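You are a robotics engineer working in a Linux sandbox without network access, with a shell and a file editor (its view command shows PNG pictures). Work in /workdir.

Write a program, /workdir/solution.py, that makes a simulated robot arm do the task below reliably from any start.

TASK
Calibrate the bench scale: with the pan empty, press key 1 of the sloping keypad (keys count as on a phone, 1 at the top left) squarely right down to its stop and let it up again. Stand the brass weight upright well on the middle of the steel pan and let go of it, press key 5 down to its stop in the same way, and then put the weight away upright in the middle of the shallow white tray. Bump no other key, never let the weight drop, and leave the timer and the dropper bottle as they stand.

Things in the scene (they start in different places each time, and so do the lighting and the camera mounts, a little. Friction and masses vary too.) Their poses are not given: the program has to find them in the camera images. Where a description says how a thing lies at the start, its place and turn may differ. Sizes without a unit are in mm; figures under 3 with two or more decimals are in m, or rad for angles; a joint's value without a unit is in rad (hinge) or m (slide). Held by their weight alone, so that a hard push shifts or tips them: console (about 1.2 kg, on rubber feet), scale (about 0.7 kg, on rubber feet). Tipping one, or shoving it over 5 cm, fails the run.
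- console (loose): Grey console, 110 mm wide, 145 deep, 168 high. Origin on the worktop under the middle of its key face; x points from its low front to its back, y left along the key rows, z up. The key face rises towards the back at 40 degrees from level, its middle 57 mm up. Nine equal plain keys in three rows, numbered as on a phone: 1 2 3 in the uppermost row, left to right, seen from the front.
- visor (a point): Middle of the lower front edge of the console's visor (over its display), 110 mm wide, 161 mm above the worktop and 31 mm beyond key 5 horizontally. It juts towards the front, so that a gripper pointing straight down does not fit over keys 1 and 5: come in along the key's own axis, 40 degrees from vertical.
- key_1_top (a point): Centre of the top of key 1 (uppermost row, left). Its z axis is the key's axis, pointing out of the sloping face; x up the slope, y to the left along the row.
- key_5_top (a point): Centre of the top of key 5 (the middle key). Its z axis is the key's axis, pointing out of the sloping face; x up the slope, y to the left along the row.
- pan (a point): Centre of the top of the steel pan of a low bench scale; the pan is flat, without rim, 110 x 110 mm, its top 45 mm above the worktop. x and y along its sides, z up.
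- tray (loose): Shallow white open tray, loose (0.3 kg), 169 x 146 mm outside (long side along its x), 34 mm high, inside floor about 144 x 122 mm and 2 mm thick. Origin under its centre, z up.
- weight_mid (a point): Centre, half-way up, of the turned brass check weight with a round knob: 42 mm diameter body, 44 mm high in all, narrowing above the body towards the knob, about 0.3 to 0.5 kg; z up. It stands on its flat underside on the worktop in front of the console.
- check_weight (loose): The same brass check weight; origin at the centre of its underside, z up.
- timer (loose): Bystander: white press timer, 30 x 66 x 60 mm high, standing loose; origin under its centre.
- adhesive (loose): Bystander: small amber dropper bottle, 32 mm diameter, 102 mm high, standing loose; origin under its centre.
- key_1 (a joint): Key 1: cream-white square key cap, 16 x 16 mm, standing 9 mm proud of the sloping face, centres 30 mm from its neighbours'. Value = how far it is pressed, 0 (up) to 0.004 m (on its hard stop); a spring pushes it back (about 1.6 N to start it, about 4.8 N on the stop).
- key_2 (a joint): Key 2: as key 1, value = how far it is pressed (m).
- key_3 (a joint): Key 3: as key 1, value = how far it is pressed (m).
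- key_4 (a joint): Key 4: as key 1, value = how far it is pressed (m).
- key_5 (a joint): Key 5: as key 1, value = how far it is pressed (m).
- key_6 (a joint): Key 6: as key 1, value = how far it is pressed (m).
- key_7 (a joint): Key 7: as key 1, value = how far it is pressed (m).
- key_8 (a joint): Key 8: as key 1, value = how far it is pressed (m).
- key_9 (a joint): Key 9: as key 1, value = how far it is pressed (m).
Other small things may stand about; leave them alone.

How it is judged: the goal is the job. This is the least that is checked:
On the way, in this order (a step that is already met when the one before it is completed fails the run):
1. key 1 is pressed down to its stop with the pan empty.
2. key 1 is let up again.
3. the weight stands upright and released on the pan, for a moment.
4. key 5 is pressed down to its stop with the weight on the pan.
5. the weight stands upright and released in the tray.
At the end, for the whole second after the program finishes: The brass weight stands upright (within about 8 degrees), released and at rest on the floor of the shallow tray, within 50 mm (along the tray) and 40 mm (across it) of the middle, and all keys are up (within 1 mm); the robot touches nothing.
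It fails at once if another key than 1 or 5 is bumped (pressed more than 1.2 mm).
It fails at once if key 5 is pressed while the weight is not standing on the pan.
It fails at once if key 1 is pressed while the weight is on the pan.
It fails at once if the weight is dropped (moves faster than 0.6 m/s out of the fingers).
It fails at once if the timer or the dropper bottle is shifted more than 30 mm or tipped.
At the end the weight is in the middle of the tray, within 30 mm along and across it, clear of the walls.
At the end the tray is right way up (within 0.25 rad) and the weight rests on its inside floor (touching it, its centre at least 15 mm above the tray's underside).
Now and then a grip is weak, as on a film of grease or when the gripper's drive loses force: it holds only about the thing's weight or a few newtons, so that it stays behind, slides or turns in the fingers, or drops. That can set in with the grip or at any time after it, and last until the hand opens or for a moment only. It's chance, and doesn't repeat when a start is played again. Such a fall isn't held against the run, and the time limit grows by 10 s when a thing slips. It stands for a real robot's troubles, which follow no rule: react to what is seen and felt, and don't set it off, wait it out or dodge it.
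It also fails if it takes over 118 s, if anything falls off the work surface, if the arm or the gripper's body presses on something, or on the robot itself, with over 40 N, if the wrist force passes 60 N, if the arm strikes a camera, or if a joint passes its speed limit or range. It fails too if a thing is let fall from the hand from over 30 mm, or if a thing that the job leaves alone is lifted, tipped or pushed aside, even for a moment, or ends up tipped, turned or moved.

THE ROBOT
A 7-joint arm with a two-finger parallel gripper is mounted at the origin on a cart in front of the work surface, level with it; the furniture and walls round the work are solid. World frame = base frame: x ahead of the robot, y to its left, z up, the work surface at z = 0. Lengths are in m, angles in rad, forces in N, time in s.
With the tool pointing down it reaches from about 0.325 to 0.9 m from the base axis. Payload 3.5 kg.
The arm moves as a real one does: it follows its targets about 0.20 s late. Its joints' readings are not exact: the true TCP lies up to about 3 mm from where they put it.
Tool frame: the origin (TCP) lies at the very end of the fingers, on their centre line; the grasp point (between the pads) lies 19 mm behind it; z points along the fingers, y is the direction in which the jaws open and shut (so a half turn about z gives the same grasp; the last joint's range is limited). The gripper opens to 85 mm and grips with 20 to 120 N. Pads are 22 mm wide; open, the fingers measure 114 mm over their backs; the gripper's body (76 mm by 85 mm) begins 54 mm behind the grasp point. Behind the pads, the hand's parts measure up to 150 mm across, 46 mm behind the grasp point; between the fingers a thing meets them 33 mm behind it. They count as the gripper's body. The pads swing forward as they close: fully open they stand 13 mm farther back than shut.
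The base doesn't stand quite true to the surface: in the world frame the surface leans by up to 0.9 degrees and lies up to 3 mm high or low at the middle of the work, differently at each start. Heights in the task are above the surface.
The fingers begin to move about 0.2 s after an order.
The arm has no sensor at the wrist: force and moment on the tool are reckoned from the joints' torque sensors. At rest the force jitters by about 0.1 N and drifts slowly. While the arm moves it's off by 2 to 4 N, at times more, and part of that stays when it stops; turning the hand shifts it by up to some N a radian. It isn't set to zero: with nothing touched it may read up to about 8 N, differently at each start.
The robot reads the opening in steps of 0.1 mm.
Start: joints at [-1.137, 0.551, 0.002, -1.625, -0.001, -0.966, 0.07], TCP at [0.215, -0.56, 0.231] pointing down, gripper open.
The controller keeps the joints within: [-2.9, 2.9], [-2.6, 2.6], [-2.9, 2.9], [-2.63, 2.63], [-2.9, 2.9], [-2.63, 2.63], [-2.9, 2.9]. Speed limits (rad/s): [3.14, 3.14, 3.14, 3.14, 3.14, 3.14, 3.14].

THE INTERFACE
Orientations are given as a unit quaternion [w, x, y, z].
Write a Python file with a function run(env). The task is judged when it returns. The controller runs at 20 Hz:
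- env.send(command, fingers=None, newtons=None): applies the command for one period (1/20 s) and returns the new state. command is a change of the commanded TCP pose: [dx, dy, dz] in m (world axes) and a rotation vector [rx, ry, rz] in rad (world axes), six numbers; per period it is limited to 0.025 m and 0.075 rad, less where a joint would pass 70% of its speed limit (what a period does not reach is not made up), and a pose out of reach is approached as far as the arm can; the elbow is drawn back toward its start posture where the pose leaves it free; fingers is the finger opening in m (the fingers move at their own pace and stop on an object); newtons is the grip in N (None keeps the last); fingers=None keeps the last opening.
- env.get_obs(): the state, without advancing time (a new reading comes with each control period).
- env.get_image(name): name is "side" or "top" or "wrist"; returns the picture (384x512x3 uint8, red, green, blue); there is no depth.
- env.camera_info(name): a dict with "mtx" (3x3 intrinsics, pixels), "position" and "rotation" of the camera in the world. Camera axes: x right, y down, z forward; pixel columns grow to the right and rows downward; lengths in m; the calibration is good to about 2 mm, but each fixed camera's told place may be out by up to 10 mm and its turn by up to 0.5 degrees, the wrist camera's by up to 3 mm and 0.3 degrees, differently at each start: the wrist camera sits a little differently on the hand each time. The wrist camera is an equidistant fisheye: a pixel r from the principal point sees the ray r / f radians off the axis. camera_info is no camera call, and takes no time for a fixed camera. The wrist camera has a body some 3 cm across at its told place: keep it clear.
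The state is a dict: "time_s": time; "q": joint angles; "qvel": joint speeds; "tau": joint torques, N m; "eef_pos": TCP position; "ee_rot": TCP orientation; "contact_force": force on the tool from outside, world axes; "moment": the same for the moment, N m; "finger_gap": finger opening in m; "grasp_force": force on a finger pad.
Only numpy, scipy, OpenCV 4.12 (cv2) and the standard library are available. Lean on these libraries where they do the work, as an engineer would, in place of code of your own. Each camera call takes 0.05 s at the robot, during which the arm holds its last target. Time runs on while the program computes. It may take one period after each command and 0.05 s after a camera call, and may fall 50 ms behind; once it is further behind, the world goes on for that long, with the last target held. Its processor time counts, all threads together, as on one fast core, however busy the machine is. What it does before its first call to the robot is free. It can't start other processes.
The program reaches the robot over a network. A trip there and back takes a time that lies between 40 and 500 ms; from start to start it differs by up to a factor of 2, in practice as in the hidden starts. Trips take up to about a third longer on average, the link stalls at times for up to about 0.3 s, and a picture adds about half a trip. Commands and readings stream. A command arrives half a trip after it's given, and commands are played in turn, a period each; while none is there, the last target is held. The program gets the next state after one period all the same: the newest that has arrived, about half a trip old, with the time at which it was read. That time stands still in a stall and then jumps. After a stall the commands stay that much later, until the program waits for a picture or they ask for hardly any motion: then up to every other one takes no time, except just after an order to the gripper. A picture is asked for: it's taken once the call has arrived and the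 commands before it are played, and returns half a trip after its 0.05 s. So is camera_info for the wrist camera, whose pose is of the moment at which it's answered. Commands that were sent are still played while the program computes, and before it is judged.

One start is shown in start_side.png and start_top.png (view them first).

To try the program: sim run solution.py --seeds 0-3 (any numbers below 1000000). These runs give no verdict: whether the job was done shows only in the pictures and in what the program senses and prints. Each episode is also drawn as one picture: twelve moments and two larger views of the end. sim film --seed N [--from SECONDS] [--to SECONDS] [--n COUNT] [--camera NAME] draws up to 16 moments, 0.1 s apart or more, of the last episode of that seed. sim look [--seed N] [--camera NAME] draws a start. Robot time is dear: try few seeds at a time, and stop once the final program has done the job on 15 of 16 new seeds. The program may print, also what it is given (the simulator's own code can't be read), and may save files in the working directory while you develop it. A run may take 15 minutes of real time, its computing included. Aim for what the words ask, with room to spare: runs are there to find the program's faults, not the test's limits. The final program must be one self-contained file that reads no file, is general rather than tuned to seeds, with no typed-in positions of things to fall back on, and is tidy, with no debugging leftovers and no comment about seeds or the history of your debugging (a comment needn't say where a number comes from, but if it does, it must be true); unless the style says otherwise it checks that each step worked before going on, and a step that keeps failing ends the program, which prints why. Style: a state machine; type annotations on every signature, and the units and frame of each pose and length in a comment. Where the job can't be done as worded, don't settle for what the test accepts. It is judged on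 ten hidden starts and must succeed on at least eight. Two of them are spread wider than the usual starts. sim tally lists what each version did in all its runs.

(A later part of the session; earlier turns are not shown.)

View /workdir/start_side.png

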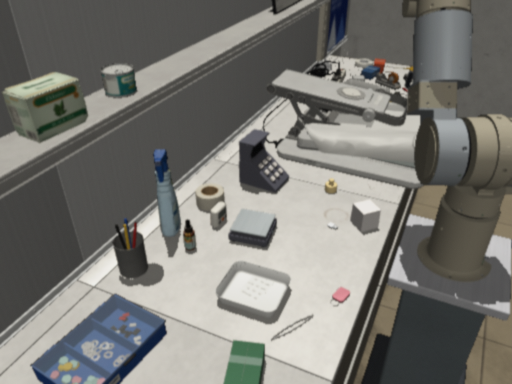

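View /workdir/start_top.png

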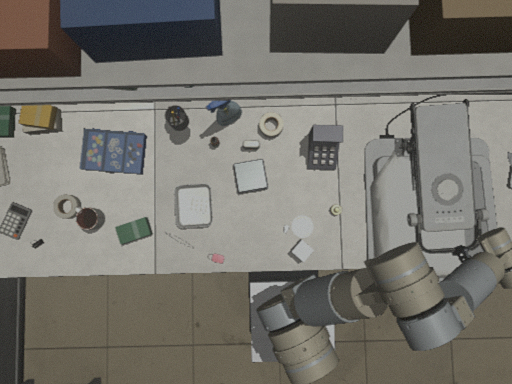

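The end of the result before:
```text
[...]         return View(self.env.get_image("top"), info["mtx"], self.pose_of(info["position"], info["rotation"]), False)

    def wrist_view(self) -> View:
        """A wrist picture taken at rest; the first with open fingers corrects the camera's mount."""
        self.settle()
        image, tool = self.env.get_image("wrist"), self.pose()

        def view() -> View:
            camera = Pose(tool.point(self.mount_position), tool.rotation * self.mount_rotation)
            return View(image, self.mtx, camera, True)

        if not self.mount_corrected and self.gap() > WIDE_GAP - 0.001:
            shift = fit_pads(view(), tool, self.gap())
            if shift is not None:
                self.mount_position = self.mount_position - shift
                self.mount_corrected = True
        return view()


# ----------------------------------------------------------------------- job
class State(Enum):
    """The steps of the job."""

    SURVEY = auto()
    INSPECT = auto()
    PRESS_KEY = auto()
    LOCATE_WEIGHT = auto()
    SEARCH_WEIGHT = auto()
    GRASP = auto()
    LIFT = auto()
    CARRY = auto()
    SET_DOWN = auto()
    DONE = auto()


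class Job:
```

```bash
cd /workdir; md5sum solution.py; sim run solution.py --seeds 1000-1003; sim run solution.py --seeds 1004-1007
```

```text
a30edf0fdb0b501a7e25735344aca001  solution.py
seed 1000: ran (79.67 s, 0.45 s of it while the program computed)
  peaks (forces smoothed over 0.04 s; joint_speed as a share of its limit): {'wrist_N': 21.01, 'joint_speed': 0.38}
  printed:
     20.1 s  Key 1 met its stop 3.9 mm below its top as seen, and is up again.
     45.2 s  The weight stands 2 mm from the middle of the pan.
     56.2 s  Key 5 met its stop 4.1 mm below its top as seen, and is up again.
     77.9 s  The weight stands 1 mm from the middle of the tray.
     77.9 s  Done.
seed 1001: ran (86.24 s, 0.43 s of it while the program computed)
  peaks (forces smoothed over 0.04 s; joint_speed as a share of its limit): {'wrist_N': 25.7, 'joint_speed': 0.51}
  printed:
     22.4 s  Key 1 met its stop 4.0 mm below its top as seen, and is up again.
     49.4 s  The weight stands 0 mm from the middle of the pan.
     61.5 s  Key 5 met its stop 4.1 mm below its top as seen, and is up again.
     84.5 s  The weight stands 1 mm from the middle of the tray.
     84.5 s  Done.
seed 1002: ran (84.77 s, 0.43 s of it while the program computed)
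  peaks (forces smoothed over 0.04 s; joint_speed as a share of its limit): {'wrist_N': 17.23, 'joint_speed': 0.41}
  printed:
     23.1 s  Key 1 met its stop 7.1 mm below its top as seen, and is up again.
     48.2 s  The weight stands 1 mm from the middle of the pan.
     61.2 s  Key 5 met its stop 7.0 mm below its top as seen, and is up again.
     82.9 s  The weight stands 1 mm from the middle of the tray.
     82.9 s  Done.
seed 1003: ran (91.23 s, 0.47 s of it while the program computed)
  peaks (forces smoothed over 0.04 s; joint_speed as a share of its limit): {'wrist_N': 26.48, 'joint_speed': 0.42}
  printed:
     23.6 s  Key 1 met its stop 3.2 mm below its top as seen, and is up again.
     50.9 s  The weight stands 1 mm from the middle of the pan.
     63.7 s  Key 5 met its stop 3.0 mm below its top as seen, and is up again.
     89.3 s  The weight stands 0 mm from the middle of the tray.
     89.3 s  Done.
seed 1000 drawn, picture: /workdir/pics/film_23_1000.png
seed 1001 drawn, picture: /workdir/pics/film_23_1001.png
seed 1002 drawn, picture: /workdir/pics/film_23_1002.png
seed 1003 drawn, picture: /workdir/pics/film_23_1003.png
4 run
seed 1004: ran (84.38 s, 0.41 s of it while the program computed)
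  peaks (forces smoothed over 0.04 s; joint_speed as a share of its limit): {'wrist_N': 17.77, 'joint_speed': 0.43}
  printed:
     23.1 s  Key 1 met its stop 6.8 mm below its top as seen, and is up again.
     47.4 s  The weight stands 1 mm from the middle of the pan.
     60.1 s  Key 5 met its stop 7.2 mm below its top as seen, and is up again.
     82.6 s  The weight stands 1 mm from the middle of the tray.
     82.6 s  Done.
seed 1005: ran (81.96 s, 0.42 s of it while the program computed)
  peaks (forces smoothed over 0.04 s; joint_speed as a share of its limit): {'wrist_N': 18.98, 'joint_speed': 0.42}
  printed:
     22.3 s  Key 1 met its stop 4.7 mm below its top as seen, and is up again.
     47.0 s  The weight stands 2 mm from the middle of the pan.
     58.7 s  Key 5 met its stop 4.7 mm below its top as seen, and is up again.
     80.1 s  The weight stands 1 mm from the middle of the tray.
     80.1 s  Done.
seed 1006: ran (75.21 s, 0.46 s of it while the program computed)
  peaks (forces smoothed over 0.04 s; joint_speed as a share of its limit): {'wrist_N': 17.81, 'joint_speed': 0.4}
  printed:
     19.8 s  Key 1 met its stop 0.8 mm below its top as seen, and is up again.
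     42.3 s  The weight stands 2 mm from the middle of the pan.
     52.0 s  Key 5 met its stop 1.3 mm below its top as seen, and is up again.
     73.5 s  The weight stands 1 mm from the middle of the tray.
     73.5 s  Done.
seed 1007: ran (88.17 s, 0.44 s of it while the program computed)
  peaks (forces smoothed over 0.04 s; joint_speed as a share of its limit): {'wrist_N': 15.99, 'joint_speed': 0.4}
  printed:
     22.9 s  Key 1 met its stop 2.5 mm below its top as seen, and is up again.
     49.3 s  The weight stands 1 mm from the middle of the pan.
     61.1 s  Key 5 met its stop 2.6 mm below its top as seen, and is up again.
     86.2 s  The weight stands 1 mm from the middle of the tray.
     86.2 s  Done.
seed 1004 drawn, picture: /workdir/pics/film_27_1004.png
seed 1005 drawn, picture: /workdir/pics/film_27_1005.png
seed 1006 drawn, picture: /workdir/pics/film_27_1006.png
seed 1007 drawn, picture: /workdir/pics/film_27_1007.png
4 run
```

```bash
cd /workdir; cat > ver.py <<'E'
import sys,glob,cv2,numpy as np
rows=[]
for s in sys.argv[1:]:
    im=cv2.imread(sorted(glob.glob(f'pics/film_*_{s}.png'))[-1])
    z=lambda a:cv2.resize(a,(330,280),interpolation=cv2.INTER_CUBIC)
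    a=im[60:205,55:225];b=im[450+60:450+205,955:1125];w=im[675+60:1125-60,130:520]
    t=np.hstack([z(a),z(b),z(w)]);cv2.putText(t,s,(5,20),0,.7,(0,255,255),2);rows.append(t)
cv2.imwrite('t.png',np.vstack([np.hstack(rows[i:i+2]) for i in range(0,len(rows),2)]))
E
python3 ver.py $(seq 1000 1007); a=$(sim film --seed 1006 --from 16.5 --to 19.5 --n 4 --camera wrist | awk '{print $2}'); b=$(sim film --seed 1004 --from 56 --to 59.3 --n 4 --camera wrist| awk '{print $2}'); python3 -c "
import cv2,numpy as np
cv2.imwrite('t1.png',np.hstack([cv2.imread('$a'),cv2.imread('$b')]))"
```

View /workdir/t.png

View /workdir/t1.png

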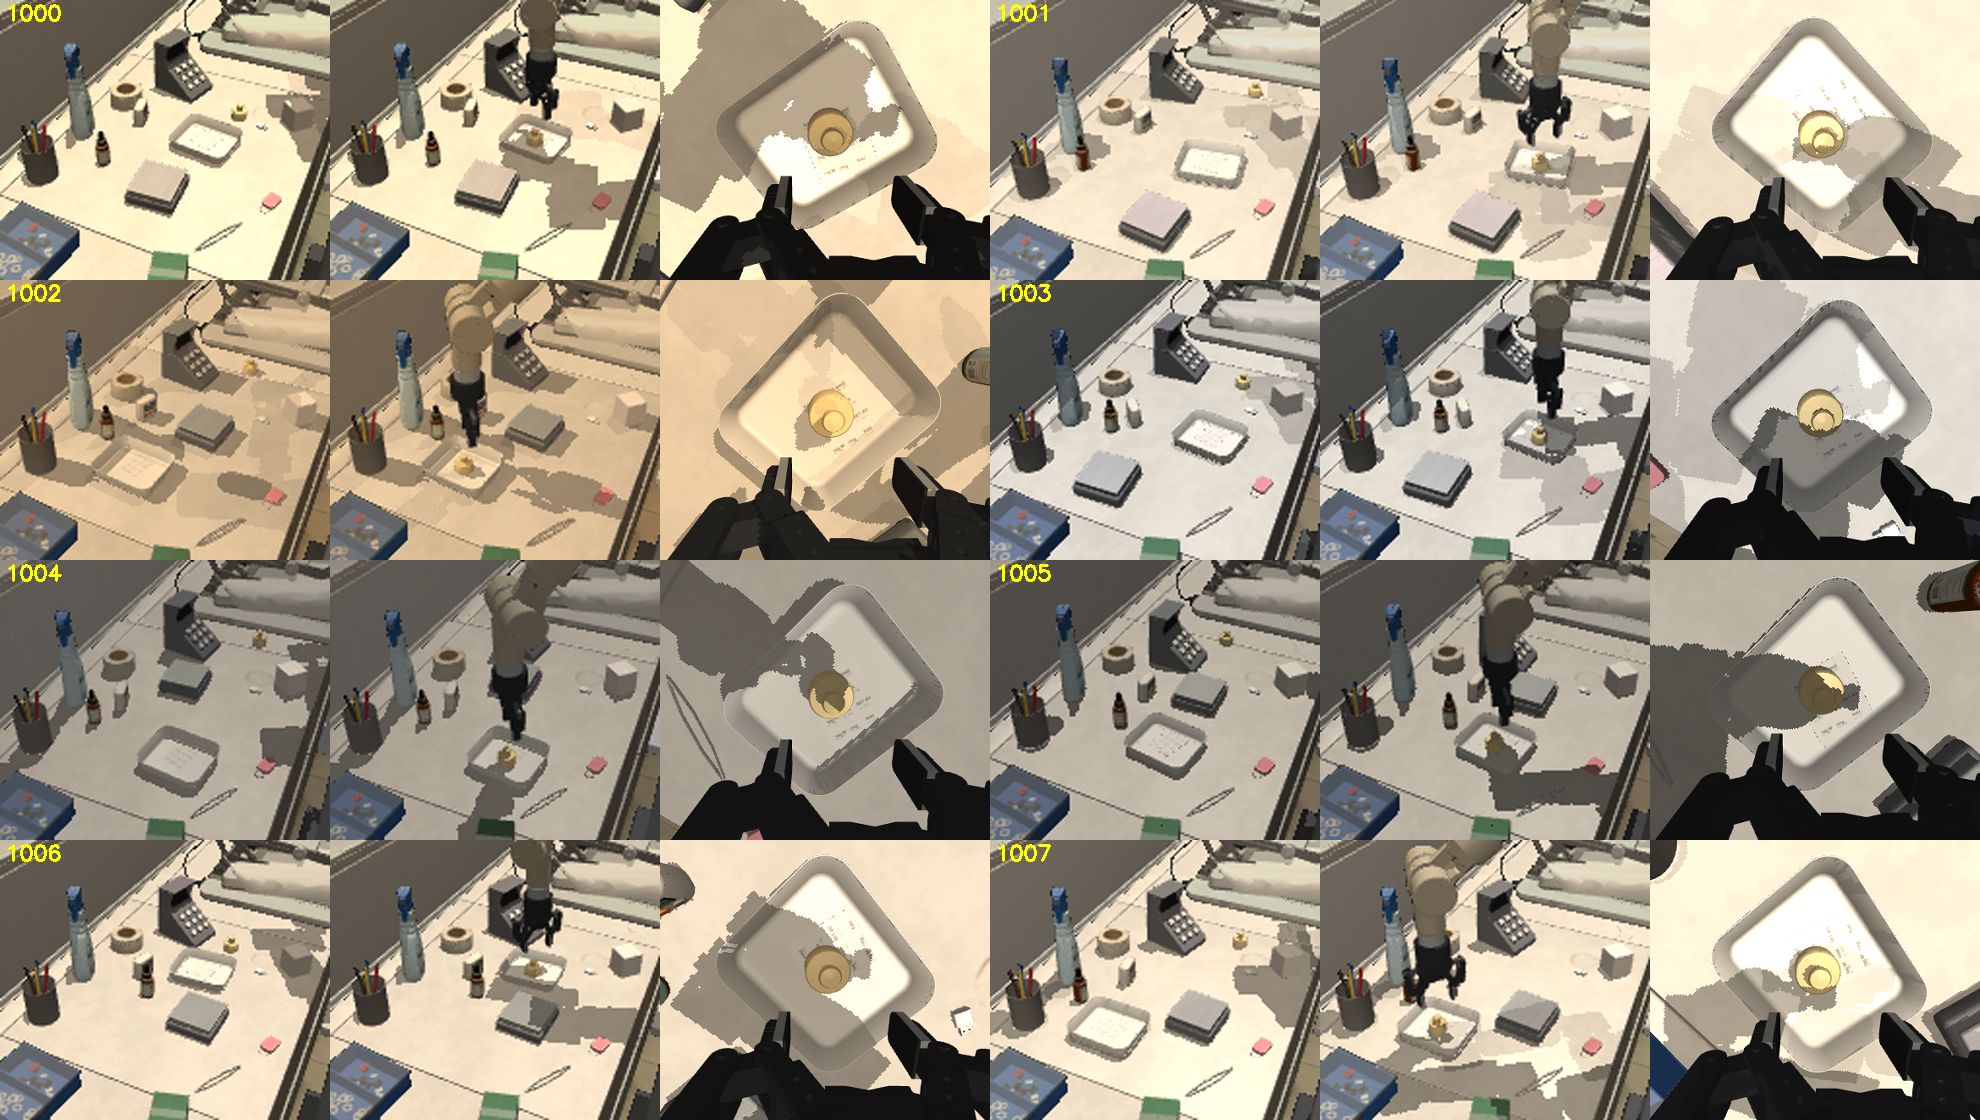

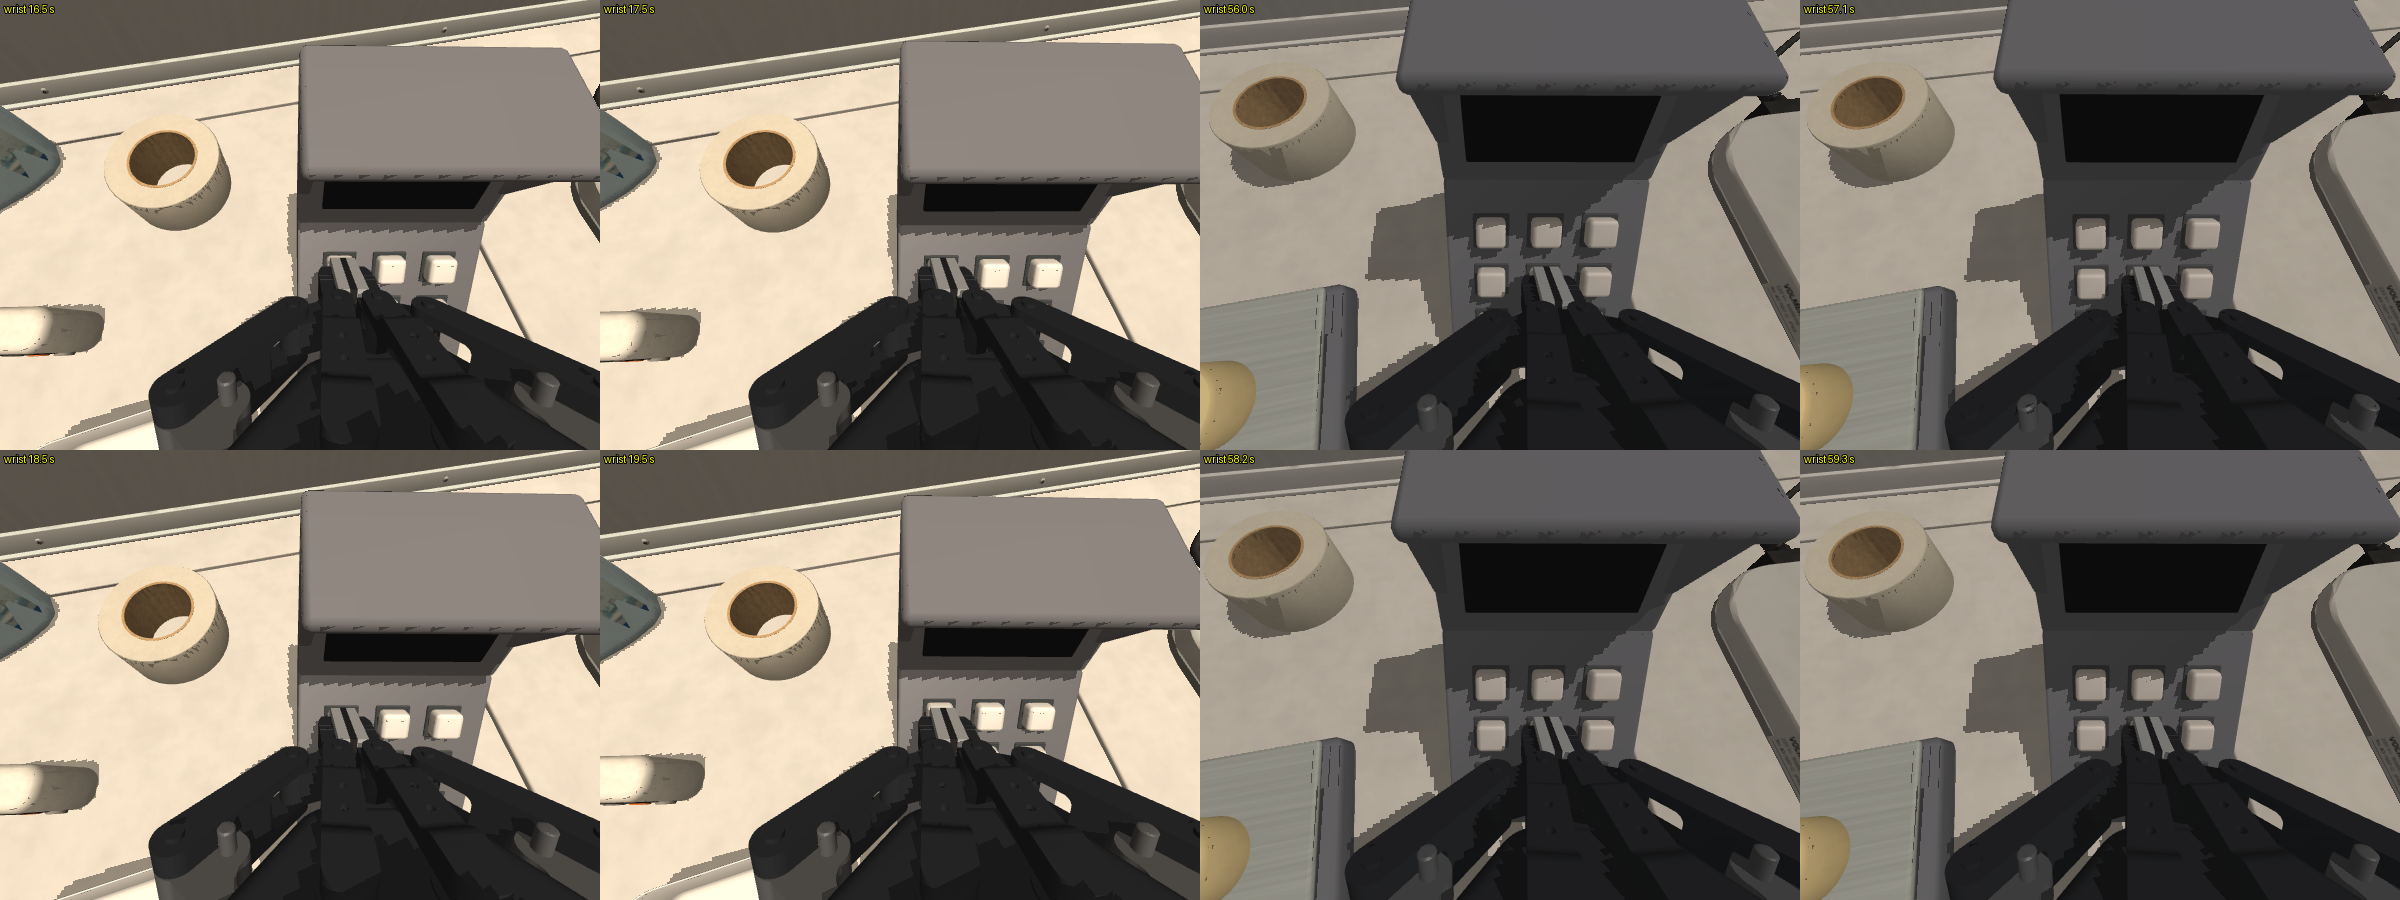

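```bash
cd /workdir; sim run solution.py --seeds 1008-1011 | grep -v drawn; sim run solution.py --seeds 1012-1015 | grep -v drawn; python3 ver.py $(seq 1008 1015); sim tally solution.py; md5sum solution.py
```

View /workdir/t.png

```text
seed 1008: ran (77.23 s, 0.44 s of it while the program computed)
  peaks (forces smoothed over 0.04 s; joint_speed as a share of its limit): {'wrist_N': 16.14, 'joint_speed': 0.42}
  printed:
     21.5 s  Key 1 met its stop 5.3 mm below its top as seen, and is up again.
     43.6 s  The weight stands 2 mm from the middle of the pan.
     55.2 s  Key 5 met its stop 5.8 mm below its top as seen, and is up again.
     75.5 s  The weight stands 2 mm from the middle of the tray.
     75.5 s  Done.
seed 1009: ran (73.22 s, 0.46 s of it while the program computed)
  peaks (forces smoothed over 0.04 s; joint_speed as a share of its limit): {'wrist_N': 15.37, 'joint_speed': 0.42}
  printed:
     20.3 s  Key 1 met its stop 3.3 mm below its top as seen, and is up again.
     40.7 s  The weight stands 1 mm from the middle of the pan.
     51.0 s  Key 5 met its stop 2.9 mm below its top as seen, and is up again.
     71.5 s  The weight stands 1 mm from the middle of the tray.
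     71.5 s  Done.
seed 1010: stopped at 65.68 s: the force at the wrist passed 60 N (65.68 s, 0.45 s of it while the program computed)
  peaks (forces smoothed over 0.04 s; joint_speed as a share of its limit): {'wrist_N': 60.07, 'joint_speed': 0.54}
  printed:
     20.4 s  Key 1 met its stop 0.4 mm below its top as seen, and is up again.
     41.6 s  The weight stands 2 mm from the middle of the pan.
     51.1 s  Key 5 met its stop 0.5 mm below its top as seen, and is up again.
     61.6 s  LIFT failed: the hand presses on something.
     61.7 s  The grip is not sound (slid 41 mm); putting the weight back.
seed 1011: ran (77.63 s, 0.45 s of it while the program computed)
  peaks (forces smoothed over 0.04 s; joint_speed as a share of its limit): {'wrist_N': 17.2, 'joint_speed': 0.38}
  printed:
     20.9 s  Key 1 met its stop 2.5 mm below its top as seen, and is up again.
     43.6 s  The weight stands 1 mm from the middle of the pan.
     54.0 s  Key 5 met its stop 3.0 mm below its top as seen, and is up again.
     75.9 s  The weight stands 2 mm from the middle of the tray.
     75.9 s  Done.
4 run
seed 1012: ran (82.24 s, 0.44 s of it while the program computed)
  peaks (forces smoothed over 0.04 s; joint_speed as a share of its limit): {'wrist_N': 16.52, 'joint_speed': 0.41}
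  printed:
     22.7 s  Key 1 met its stop 4.7 mm below its top as seen, and is up again.
     46.2 s  The weight stands 1 mm from the middle of the pan.
     57.8 s  Key 5 met its stop 4.1 mm below its top as seen, and is up again.
     80.3 s  The weight stands 1 mm from the middle of the tray.
     80.3 s  Done.
seed 1013: ran (75.95 s, 0.39 s of it while the program computed)
  peaks (forces smoothed over 0.04 s; joint_speed as a share of its limit): {'wrist_N': 18.66, 'joint_speed': 0.4}
  printed:
     20.3 s  Key 1 met its stop 3.6 mm below its top as seen, and is up again.
     42.2 s  The weight stands 1 mm from the middle of the pan.
     53.2 s  Key 5 met its stop 3.6 mm below its top as seen, and is up again.
     74.3 s  The weight stands 1 mm from the middle of the tray.
     74.3 s  Done.
seed 1014: ran (91.82 s, 0.4 s of it while the program computed)
  peaks (forces smoothed over 0.04 s; joint_speed as a share of its limit): {'wrist_N': 19.87, 'joint_speed': 0.48}
  printed:
     24.5 s  Key 1 met its stop 4.9 mm below its top as seen, and is up again.
     50.3 s  The weight stands 1 mm from the middle of the pan.
     63.1 s  Key 5 met its stop 5.0 mm below its top as seen, and is up again.
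     89.8 s  The weight stands 2 mm from the middle of the tray.
     89.8 s  Done.
seed 1015: ran (83.68 s, 0.45 s of it while the program computed)
  peaks (forces smoothed over 0.04 s; joint_speed as a share of its limit): {'wrist_N': 19.19, 'joint_speed': 0.38}
  printed:
     21.9 s  Key 1 met its stop 2.3 mm below its top as seen, and is up again.
     46.3 s  The weight stands 1 mm from the middle of the pan.
     58.7 s  Key 5 met its stop 2.8 mm below its top as seen, and is up again.
     81.8 s  The weight stands 1 mm from the middle of the tray.
     81.8 s  Done.
4 run
versions 1-2: 2 runs
version 3, p2.py: 1 runs, on seeds 31; peak wrist force 20 N, highest fall 0 mm, largest shift of a thing to be left alone 0 mm
version 4, dev.py: 1 runs, on seeds 4; peak wrist force 27 N, highest fall 0 mm, largest shift of a thing to be left alone 0 mm
version 5, dev.py: 4 runs, on seeds 11,23,31,53; peak wrist force 26 N, highest fall 0 mm, largest shift of a thing to be left alone 0 mm
version 6, dev.py: 1 runs, on seeds 4; peak wrist force 62 N, highest fall 28 mm, largest shift of a thing to be left alone 0 mm
version 7, dev.py: 1 runs, on seeds 4; peak wrist force 15 N, highest fall 46 mm, largest shift of a thing to be left alone 0 mm
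version 8, dev.py: 1 runs, on seeds 4; peak wrist force 14 N, highest fall 46 mm, largest shift of a thing to be left alone 0 mm
version 9, dev.py: 1 runs, on seeds 4; peak wrist force 31 N, highest fall 47 mm, largest shift of a thing to be left alone 0 mm
version 10, dev.py: 1 runs, on seeds 43; peak wrist force 60 N, highest fall 5 mm, largest shift of a thing to be left alone 0 mm
version 11, dev.py: 1 runs, on seeds 43; peak wrist force 15 N, highest fall 0 mm, largest shift of a thing to be left alone 0 mm
version 12, dev.py: 1 runs, on seeds 43; peak wrist force 19 N, highest fall 3 mm, largest shift of a thing to be left alone 0 mm
version 13, dev.py: 4 runs, on seeds 6,25,45,54; peak wrist force 28 N, highest fall 0 mm, largest shift of a thing to be left alone 0 mm
version 14, solution.py as it stands: 16 runs, on seeds 1000-1015; peak wrist force 60 N, highest fall 0 mm, largest shift of a thing to be left alone 0 mm
a30edf0fdb0b501a7e25735344aca001  solution.py
```

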